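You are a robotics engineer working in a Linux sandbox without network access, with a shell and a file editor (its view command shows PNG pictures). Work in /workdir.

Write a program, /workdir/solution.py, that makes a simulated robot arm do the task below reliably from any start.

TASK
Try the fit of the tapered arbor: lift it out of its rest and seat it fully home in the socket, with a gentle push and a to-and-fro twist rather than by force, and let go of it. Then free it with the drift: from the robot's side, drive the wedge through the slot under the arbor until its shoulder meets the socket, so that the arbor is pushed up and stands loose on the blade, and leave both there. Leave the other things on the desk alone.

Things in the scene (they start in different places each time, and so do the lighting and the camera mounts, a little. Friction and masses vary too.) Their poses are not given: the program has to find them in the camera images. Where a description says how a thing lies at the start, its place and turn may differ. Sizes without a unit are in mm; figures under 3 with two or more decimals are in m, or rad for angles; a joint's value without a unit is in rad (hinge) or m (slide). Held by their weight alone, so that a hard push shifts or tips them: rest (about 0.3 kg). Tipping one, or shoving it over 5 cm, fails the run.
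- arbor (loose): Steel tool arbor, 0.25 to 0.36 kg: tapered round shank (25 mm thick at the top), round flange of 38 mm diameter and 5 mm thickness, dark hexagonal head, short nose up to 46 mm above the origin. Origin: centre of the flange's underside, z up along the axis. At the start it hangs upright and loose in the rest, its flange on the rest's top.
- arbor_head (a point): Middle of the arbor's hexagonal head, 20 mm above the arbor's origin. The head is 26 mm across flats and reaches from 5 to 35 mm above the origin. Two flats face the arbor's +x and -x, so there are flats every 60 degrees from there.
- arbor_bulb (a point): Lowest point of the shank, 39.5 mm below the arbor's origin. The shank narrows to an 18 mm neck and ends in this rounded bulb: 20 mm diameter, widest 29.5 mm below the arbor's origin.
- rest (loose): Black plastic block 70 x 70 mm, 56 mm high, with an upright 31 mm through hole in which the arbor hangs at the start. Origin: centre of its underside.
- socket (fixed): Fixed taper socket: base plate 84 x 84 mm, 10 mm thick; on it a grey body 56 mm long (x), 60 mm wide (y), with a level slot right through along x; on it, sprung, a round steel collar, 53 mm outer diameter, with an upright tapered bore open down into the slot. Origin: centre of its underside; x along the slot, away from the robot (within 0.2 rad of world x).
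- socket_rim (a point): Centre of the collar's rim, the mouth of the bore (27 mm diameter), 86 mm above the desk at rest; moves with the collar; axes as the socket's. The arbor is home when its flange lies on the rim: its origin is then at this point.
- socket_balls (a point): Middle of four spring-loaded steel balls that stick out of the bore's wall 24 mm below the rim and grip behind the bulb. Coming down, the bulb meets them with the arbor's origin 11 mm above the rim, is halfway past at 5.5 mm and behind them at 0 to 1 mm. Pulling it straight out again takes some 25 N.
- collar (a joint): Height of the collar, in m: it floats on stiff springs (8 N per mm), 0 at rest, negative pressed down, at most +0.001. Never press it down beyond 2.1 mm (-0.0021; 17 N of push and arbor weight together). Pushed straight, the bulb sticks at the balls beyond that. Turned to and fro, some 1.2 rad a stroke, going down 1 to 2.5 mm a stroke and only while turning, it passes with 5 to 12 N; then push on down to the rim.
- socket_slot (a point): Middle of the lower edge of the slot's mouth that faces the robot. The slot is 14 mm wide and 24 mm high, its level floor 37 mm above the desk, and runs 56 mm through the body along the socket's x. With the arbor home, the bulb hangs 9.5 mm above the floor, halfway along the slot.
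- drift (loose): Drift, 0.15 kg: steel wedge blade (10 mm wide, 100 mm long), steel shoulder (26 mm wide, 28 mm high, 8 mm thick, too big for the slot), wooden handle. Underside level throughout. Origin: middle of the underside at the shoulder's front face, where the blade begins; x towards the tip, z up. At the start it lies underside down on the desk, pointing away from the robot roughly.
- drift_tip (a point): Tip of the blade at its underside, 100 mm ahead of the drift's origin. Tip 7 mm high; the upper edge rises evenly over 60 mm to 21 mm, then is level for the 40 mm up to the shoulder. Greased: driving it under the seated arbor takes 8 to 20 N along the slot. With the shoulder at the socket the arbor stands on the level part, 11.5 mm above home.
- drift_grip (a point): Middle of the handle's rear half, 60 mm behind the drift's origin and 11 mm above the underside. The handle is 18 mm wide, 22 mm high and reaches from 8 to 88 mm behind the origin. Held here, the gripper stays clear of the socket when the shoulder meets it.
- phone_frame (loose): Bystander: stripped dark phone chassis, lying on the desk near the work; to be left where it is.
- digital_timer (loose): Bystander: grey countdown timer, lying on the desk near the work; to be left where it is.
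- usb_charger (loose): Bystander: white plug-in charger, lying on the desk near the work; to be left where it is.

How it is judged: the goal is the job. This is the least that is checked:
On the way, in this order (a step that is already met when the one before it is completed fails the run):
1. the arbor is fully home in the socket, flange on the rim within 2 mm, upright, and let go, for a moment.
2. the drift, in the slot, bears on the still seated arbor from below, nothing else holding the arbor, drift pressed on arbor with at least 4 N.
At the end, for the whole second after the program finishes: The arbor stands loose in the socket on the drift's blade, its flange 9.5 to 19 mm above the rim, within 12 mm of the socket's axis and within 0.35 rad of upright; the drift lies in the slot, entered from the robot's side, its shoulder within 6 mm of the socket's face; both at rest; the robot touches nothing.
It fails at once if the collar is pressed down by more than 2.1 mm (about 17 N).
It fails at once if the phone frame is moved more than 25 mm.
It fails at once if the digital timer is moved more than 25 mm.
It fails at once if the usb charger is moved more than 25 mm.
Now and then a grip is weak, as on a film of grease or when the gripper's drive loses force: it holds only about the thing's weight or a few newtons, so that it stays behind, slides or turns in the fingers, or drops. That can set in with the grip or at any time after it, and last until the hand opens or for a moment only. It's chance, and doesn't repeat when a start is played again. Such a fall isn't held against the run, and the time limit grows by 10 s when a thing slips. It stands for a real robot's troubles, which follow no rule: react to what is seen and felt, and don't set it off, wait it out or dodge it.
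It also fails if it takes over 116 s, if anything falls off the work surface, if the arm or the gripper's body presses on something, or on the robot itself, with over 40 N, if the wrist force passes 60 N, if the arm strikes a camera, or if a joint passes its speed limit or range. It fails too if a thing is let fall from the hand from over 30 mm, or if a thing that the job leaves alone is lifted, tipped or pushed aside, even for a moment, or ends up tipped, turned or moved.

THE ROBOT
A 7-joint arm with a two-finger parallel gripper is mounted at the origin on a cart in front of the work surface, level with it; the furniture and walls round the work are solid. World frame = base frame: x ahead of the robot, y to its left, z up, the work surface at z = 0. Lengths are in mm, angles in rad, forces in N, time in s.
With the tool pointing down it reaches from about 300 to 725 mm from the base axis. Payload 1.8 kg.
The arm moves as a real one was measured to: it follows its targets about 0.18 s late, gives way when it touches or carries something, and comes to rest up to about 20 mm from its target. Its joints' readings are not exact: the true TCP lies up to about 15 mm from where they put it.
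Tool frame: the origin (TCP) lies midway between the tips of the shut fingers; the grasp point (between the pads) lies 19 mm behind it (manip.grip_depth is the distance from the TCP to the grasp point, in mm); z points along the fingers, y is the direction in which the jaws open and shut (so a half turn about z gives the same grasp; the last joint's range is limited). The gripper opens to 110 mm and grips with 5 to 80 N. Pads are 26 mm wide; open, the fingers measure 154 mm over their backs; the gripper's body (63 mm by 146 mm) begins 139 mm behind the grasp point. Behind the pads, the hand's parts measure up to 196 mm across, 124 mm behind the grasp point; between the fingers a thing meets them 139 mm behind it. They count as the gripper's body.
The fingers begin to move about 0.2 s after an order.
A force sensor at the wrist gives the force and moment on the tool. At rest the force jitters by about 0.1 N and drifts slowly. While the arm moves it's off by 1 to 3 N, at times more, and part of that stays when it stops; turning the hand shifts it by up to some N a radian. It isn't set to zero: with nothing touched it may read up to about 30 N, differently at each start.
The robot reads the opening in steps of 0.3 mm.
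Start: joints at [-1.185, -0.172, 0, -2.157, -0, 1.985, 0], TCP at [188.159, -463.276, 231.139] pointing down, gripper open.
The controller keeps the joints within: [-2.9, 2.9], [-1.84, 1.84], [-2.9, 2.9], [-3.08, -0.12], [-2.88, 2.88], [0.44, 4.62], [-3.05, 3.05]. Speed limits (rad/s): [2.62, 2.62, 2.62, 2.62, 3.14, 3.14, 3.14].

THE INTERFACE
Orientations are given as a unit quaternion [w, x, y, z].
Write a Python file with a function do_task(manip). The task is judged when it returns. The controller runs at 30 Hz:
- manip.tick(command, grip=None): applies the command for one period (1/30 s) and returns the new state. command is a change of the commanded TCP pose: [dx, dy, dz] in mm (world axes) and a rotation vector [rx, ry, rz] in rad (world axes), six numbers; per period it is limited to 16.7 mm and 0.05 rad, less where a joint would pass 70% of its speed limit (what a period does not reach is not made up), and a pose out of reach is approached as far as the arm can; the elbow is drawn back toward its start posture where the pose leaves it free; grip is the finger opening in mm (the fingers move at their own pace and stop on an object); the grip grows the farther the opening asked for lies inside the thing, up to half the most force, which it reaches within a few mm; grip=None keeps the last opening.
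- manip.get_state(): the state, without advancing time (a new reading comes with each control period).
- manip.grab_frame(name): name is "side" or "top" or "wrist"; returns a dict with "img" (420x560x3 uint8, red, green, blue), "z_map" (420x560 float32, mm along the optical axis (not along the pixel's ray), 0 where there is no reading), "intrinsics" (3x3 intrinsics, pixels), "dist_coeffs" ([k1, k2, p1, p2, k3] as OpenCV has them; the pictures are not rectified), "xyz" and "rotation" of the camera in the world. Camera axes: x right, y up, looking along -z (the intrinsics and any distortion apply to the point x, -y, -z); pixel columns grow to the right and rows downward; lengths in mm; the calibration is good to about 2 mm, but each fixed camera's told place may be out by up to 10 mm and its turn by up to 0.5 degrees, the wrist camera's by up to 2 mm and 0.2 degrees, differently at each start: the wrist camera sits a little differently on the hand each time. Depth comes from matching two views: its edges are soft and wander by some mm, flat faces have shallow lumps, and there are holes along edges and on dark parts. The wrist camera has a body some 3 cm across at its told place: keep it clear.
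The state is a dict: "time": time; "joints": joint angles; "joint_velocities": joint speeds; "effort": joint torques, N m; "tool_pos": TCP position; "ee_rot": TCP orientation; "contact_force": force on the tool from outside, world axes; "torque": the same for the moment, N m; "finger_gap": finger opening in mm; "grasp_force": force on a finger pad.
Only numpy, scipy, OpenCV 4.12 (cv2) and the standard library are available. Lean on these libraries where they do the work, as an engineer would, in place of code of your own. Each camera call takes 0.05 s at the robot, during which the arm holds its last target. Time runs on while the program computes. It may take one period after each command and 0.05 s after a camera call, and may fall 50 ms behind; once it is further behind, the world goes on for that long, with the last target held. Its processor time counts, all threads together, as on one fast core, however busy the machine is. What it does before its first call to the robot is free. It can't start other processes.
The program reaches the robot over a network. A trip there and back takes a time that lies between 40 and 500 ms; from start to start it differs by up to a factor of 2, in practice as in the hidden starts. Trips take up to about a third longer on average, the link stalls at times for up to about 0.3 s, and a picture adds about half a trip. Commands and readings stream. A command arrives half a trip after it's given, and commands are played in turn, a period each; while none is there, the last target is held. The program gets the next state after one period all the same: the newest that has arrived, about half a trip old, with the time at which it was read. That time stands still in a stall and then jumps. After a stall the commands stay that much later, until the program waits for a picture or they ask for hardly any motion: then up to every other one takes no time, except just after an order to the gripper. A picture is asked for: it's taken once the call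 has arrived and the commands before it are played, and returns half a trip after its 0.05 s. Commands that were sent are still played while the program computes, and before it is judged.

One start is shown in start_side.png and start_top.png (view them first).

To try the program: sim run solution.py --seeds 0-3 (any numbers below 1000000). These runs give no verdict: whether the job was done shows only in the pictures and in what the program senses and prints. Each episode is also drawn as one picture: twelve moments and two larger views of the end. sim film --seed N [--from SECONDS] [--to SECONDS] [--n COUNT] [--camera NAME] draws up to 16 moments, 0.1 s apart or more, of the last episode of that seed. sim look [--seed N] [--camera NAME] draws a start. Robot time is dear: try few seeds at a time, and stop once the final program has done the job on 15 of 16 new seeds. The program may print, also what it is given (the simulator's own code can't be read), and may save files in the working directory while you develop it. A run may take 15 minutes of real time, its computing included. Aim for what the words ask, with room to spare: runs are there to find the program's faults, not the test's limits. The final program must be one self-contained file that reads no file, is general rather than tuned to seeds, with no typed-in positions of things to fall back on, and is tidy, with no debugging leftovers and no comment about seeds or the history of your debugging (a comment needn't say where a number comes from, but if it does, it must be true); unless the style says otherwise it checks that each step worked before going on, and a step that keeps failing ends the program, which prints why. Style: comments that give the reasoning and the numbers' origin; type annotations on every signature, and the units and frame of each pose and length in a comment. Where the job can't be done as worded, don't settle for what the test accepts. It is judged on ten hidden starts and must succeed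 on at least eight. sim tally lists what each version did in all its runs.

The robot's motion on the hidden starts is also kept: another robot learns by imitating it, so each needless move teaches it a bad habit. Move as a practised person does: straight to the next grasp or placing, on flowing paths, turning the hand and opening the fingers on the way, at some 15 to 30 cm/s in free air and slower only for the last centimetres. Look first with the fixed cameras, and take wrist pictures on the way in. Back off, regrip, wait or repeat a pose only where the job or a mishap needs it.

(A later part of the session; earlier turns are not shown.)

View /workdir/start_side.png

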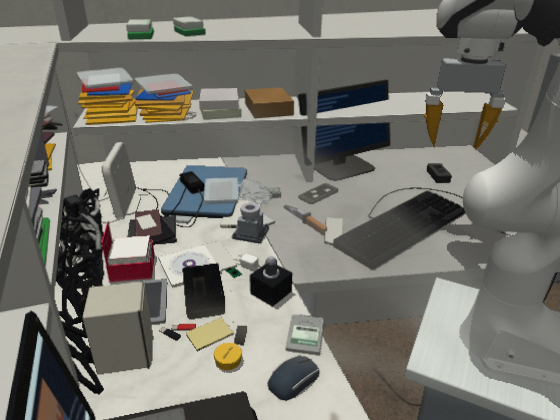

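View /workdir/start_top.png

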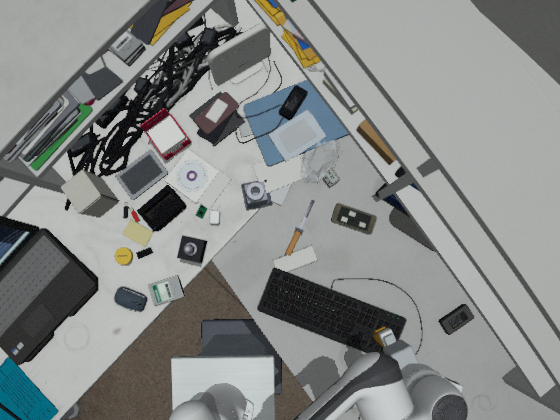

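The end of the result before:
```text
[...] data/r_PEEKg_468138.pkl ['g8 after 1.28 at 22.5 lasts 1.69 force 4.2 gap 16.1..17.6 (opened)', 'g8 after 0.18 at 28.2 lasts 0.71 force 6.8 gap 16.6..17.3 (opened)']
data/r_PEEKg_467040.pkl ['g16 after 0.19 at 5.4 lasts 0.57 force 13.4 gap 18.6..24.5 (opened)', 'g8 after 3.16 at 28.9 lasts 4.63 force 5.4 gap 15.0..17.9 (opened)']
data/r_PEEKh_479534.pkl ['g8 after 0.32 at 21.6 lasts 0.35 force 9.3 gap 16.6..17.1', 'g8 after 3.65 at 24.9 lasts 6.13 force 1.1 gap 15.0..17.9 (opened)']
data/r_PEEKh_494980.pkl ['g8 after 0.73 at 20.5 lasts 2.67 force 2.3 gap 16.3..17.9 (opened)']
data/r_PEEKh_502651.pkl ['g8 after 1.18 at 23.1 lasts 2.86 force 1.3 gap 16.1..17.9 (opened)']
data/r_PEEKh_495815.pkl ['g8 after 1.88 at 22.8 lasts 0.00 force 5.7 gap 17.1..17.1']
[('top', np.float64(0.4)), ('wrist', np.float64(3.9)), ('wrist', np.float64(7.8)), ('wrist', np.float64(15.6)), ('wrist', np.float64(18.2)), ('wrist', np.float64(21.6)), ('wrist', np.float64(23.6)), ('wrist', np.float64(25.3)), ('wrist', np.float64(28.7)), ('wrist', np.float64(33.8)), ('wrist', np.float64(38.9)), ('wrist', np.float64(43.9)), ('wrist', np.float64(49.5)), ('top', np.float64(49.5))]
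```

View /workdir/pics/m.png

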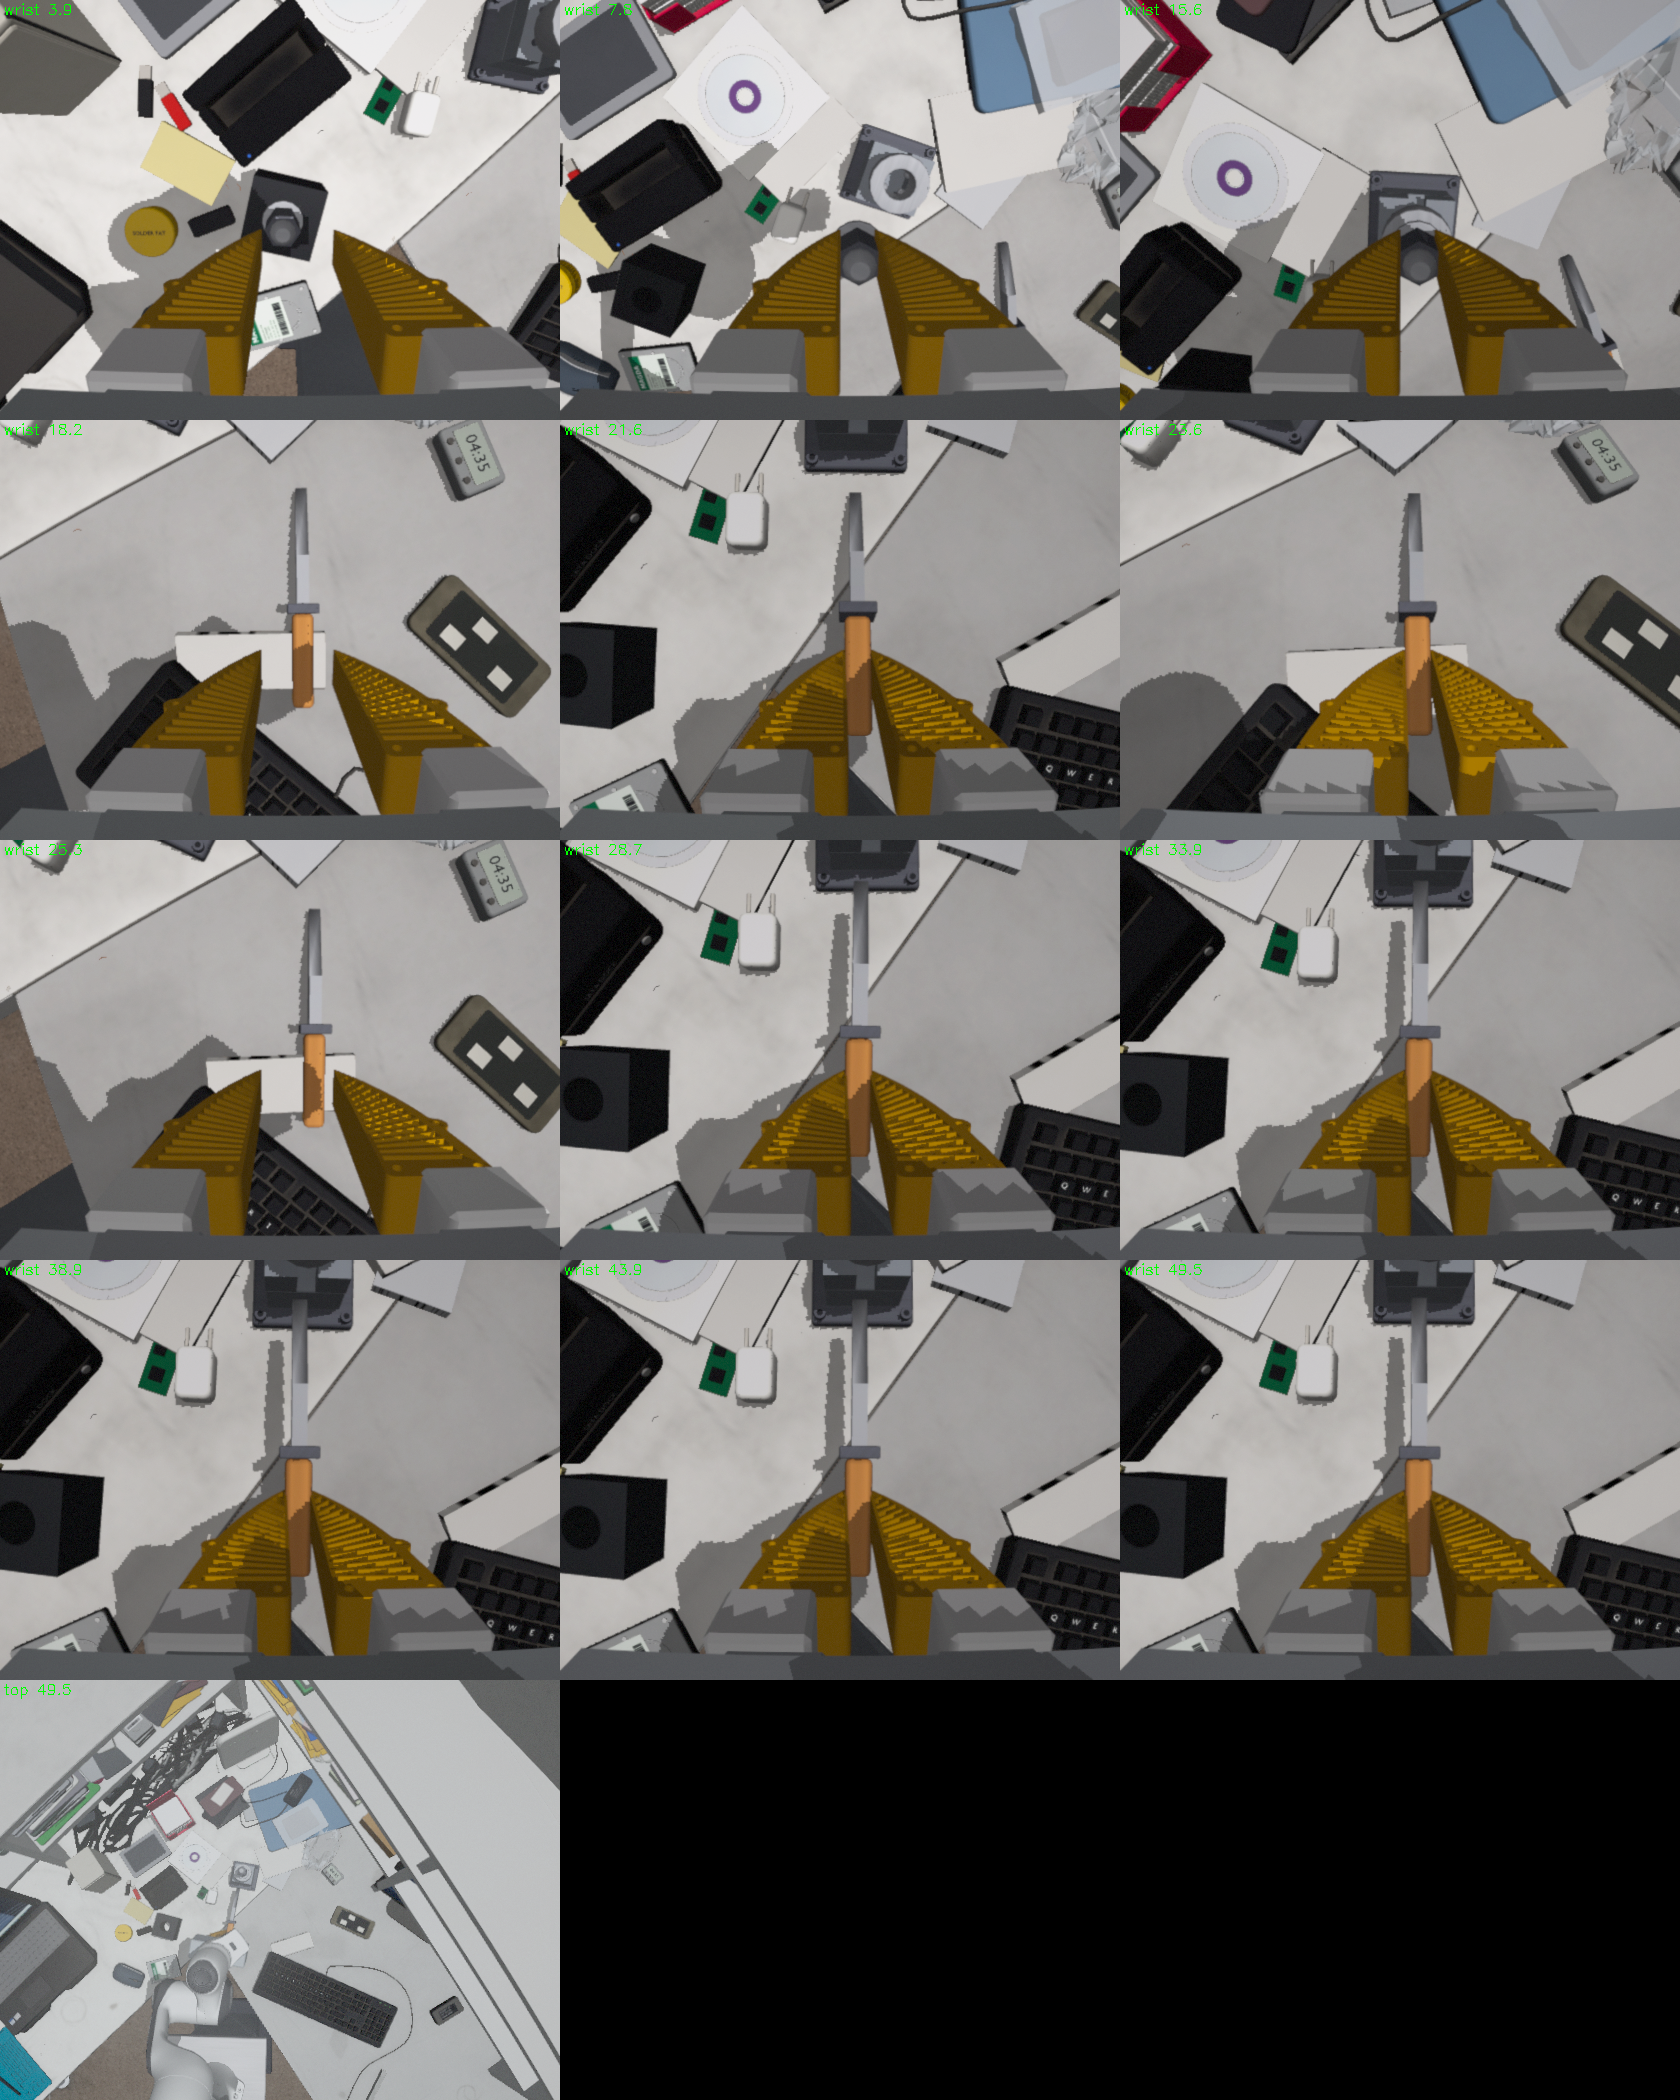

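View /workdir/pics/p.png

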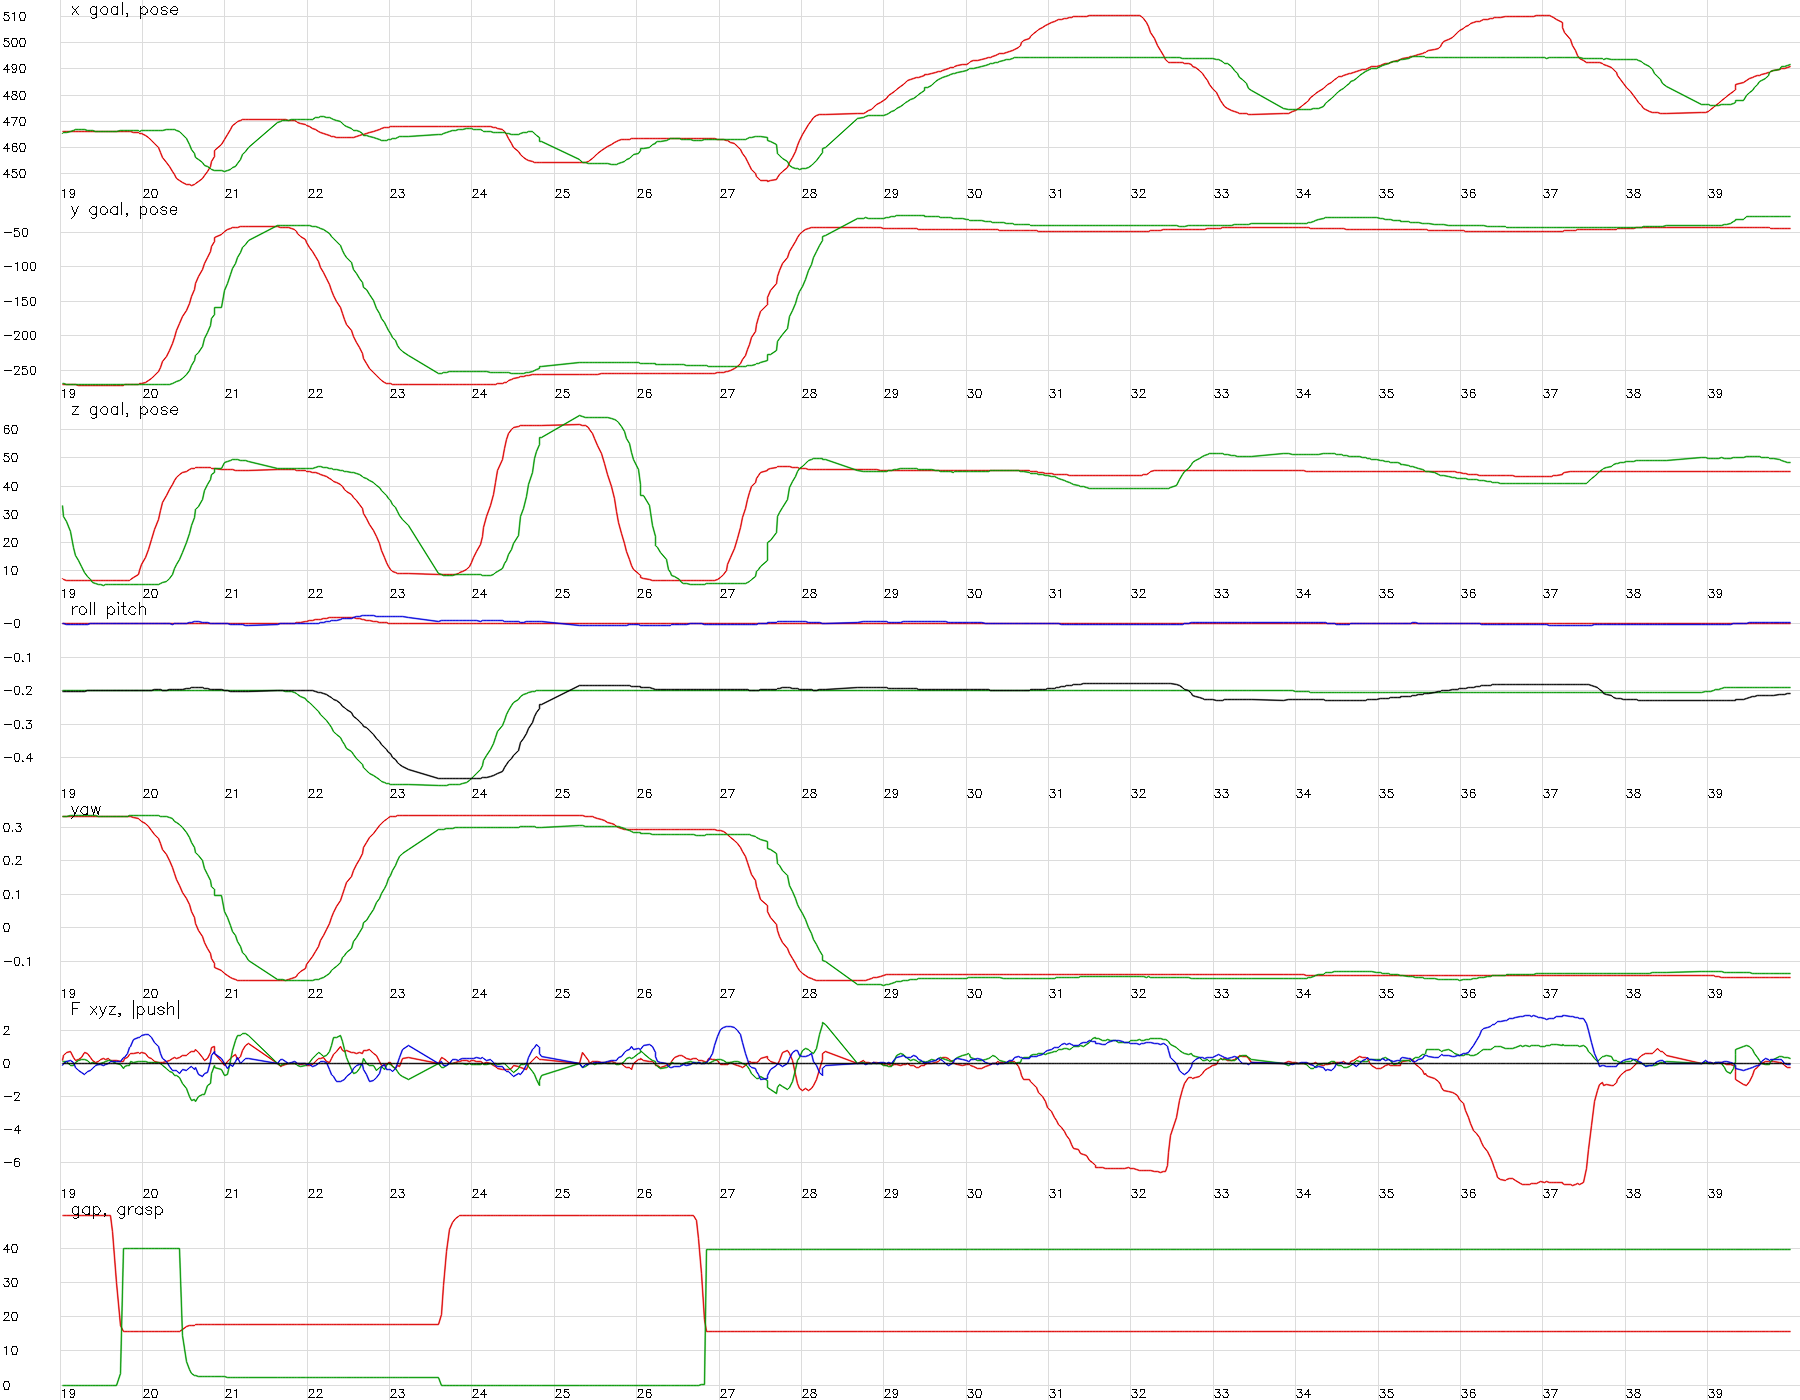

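```bash
cd /workdir && cat > dev/t8.py <<'E'
from lib import *
lim=np.array([2.62]*4+[3.14]*3)
for fn in sorted(glob.glob('data/r_*.pkl'),key=os.path.getmtime):
    log,fr=pickle.load(open(fn,'rb'))
    v=np.abs(np.array([l['joint_velocities'] for l in log]))/lim;k=np.unravel_index(v.argmax(),v.shape);q=np.array([l['joints'] for l in log])
    # joint steps that the commands ask for
    qq=q[0].copy();w=[]
    for l in log:
        for _ in range(2):
            p,J,_f=S.kinematics(qq);inv=np.linalg.pinv(J)
            d=inv@(S.Pose(*l['cmd']).minus(p)/S.TO_MM)-(np.eye(7)-inv@J)[:,2]*qq[2]*.0125;qq=qq+d
        w.append(qq.copy())
    w=np.abs(np.diff(w,axis=0))*30/lim;j=np.unravel_index(w.argmax(),w.shape)
    print(fn[5:],'max v %.2f j%d t %.1f'%(v.max(),k[1]+1,log[k[0]]['time']),'asked %.2f j%d t %.1f n>.7 %d'%(w.max(),j[1]+1,log[j[0]]['time'],(w.max(1)>.7).sum()),'j6max %.2f'%q[:,5].max(),'trim',np.abs([l['trim'] for l in log]).max(0)[:3])
E
python dev/t8.py; python dev/frames.py data/r_PEEKh_495815.pkl; python dev/pl.py data/r_PEEKh_495815.pkl 19 40
```

View /workdir/pics/m.png

View /workdir/pics/p.png

```text
r_a_499004.pkl max v 0.40 j7 t 11.6 asked 0.40 j7 t 11.1 n>.7 0 j6max 2.40 trim [2.19 2.67 4.59]
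r_b_499004.pkl max v 0.40 j7 t 16.2 asked 0.43 j6 t 9.3 n>.7 0 j6max 2.79 trim [2.4  1.43 0.77]
r_c_498397.pkl max v 0.48 j7 t 17.5 asked 0.49 j7 t 17.1 n>.7 0 j6max 2.77 trim [2.56 1.55 1.58]
r_c_496844.pkl max v 0.40 j7 t 11.0 asked 0.42 j4 t 16.9 n>.7 0 j6max 2.80 trim [2.51 1.36 0.77]
r_c_493833.pkl max v 0.40 j7 t 13.7 asked 0.48 j4 t 16.5 n>.7 0 j6max 2.78 trim [2.79 1.34 1.03]
r_c_483612.pkl max v 0.52 j7 t 22.8 asked 0.52 j7 t 22.3 n>.7 0 j6max 2.83 trim [2.46 1.59 0.93]
r_d_472519.pkl max v 0.40 j7 t 14.1 asked 0.49 j2 t 6.3 n>.7 0 j6max 2.81 trim [2.39 1.62 1.81]
r_d_471303.pkl max v 0.41 j7 t 14.0 asked 0.51 j2 t 6.3 n>.7 0 j6max 2.80 trim [1.65 1.7  1.2 ]
r_d_478531.pkl max v 0.40 j7 t 15.9 asked 0.40 j6 t 17.9 n>.7 0 j6max 2.81 trim [2.14 2.21 1.94]
r_d_494148.pkl max v 0.40 j7 t 10.6 asked 0.51 j2 t 23.6 n>.7 0 j6max 2.80 trim [2.28 2.   1.2 ]
r_d_472653.pkl max v 0.40 j7 t 10.4 asked 0.58 j4 t 15.8 n>.7 0 j6max 2.77 trim [2.04 1.49 1.5 ]
r_d_485434.pkl max v 0.42 j7 t 4.8 asked 0.46 j7 t 4.3 n>.7 0 j6max 2.80 trim [2.01 2.53 1.2 ]
r_PEEKe_475002.pkl max v 0.23 j4 t 7.1 asked 0.54 j4 t 6.5 n>.7 0 j6max 2.41 trim [1.26 1.91 1.12]
r_PEEKe_496220.pkl max v 0.44 j7 t 5.0 asked 0.45 j7 t 4.5 n>.7 0 j6max 2.41 trim [1.68 0.33 0.44]
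r_PEEKe_471256.pkl max v 0.19 j6 t 6.9 asked 0.39 j7 t 4.7 n>.7 0 j6max 2.42 trim [1.26 0.18 0.63]
r_PEEKe_471678.pkl max v 0.40 j7 t 14.6 asked 0.41 j4 t 16.4 n>.7 0 j6max 2.77 trim [2.77 1.04 3.56]
r_f_475002.pkl max v 0.52 j7 t 33.3 asked 0.61 j4 t 9.3 n>.7 0 j6max 2.81 trim [7.3  2.49 2.07]
r_f_496220.pkl max v 0.54 j7 t 33.4 asked 0.60 j4 t 9.7 n>.7 0 j6max 2.81 trim [2.43 4.3  3.68]
r_f_471256.pkl max v 0.53 j7 t 33.7 asked 0.58 j4 t 9.5 n>.7 0 j6max 2.81 trim [3.15 1.52 3.75]
r_PEEKg_490887.pkl max v 0.40 j7 t 10.8 asked 0.56 j4 t 17.2 n>.7 0 j6max 2.80 trim [1.92 2.36 1.  ]
r_PEEKg_478223.pkl max v 0.62 j7 t 22.4 asked 0.63 j7 t 21.9 n>.7 0 j6max 2.77 trim [2.44 1.35 0.64]
r_PEEKg_468138.pkl max v 0.40 j7 t 11.1 asked 0.50 j4 t 17.6 n>.7 0 j6max 2.84 trim [2.53 1.47 0.99]
r_PEEKg_467040.pkl max v 0.56 j7 t 27.0 asked 0.58 j4 t 7.2 n>.7 0 j6max 2.81 trim [2.35 1.05 0.94]
r_PEEKh_479534.pkl max v 0.41 j7 t 5.0 asked 0.45 j7 t 4.5 n>.7 0 j6max 2.82 trim [2.64 1.13 0.7 ]
r_PEEKh_494980.pkl max v 0.70 j7 t 22.8 asked 0.87 j7 t 22.4 n>.7 13 j6max 2.92 trim [ 3.26 12.    4.99]
r_PEEKh_502651.pkl max v 0.53 j5 t 27.4 asked 0.59 j5 t 26.9 n>.7 0 j6max 2.88 trim [3.67 1.64 1.36]
r_PEEKh_495815.pkl max v 0.56 j5 t 29.2 asked 0.67 j2 t 27.3 n>.7 0 j6max 3.03 trim [4.15 3.83 3.93]
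[('top', np.float64(0.4)), ('wrist', np.float64(3.9)), ('wrist', np.float64(8.7)), ('wrist', np.float64(16.9)), ('wrist', np.float64(19.3)), ('wrist', np.float64(22.8)), ('wrist', np.float64(23.5)), ('wrist', np.float64(25.1)), ('wrist', np.float64(28.3)), ('wrist', np.float64(29.7)), ('wrist', np.float64(31.5)), ('wrist', np.float64(34.8)), ('wrist', np.float64(43.6)), ('wrist', np.float64(45.1)), ('wrist', np.float64(46.9)), ('wrist', np.float64(50.2)), ('wrist', np.float64(55.5)), ('wrist', np.float64(60.6)), ('wrist', np.float64(66.0)), ('wrist', np.float64(71.6)), ('top', np.float64(71.6))]
```

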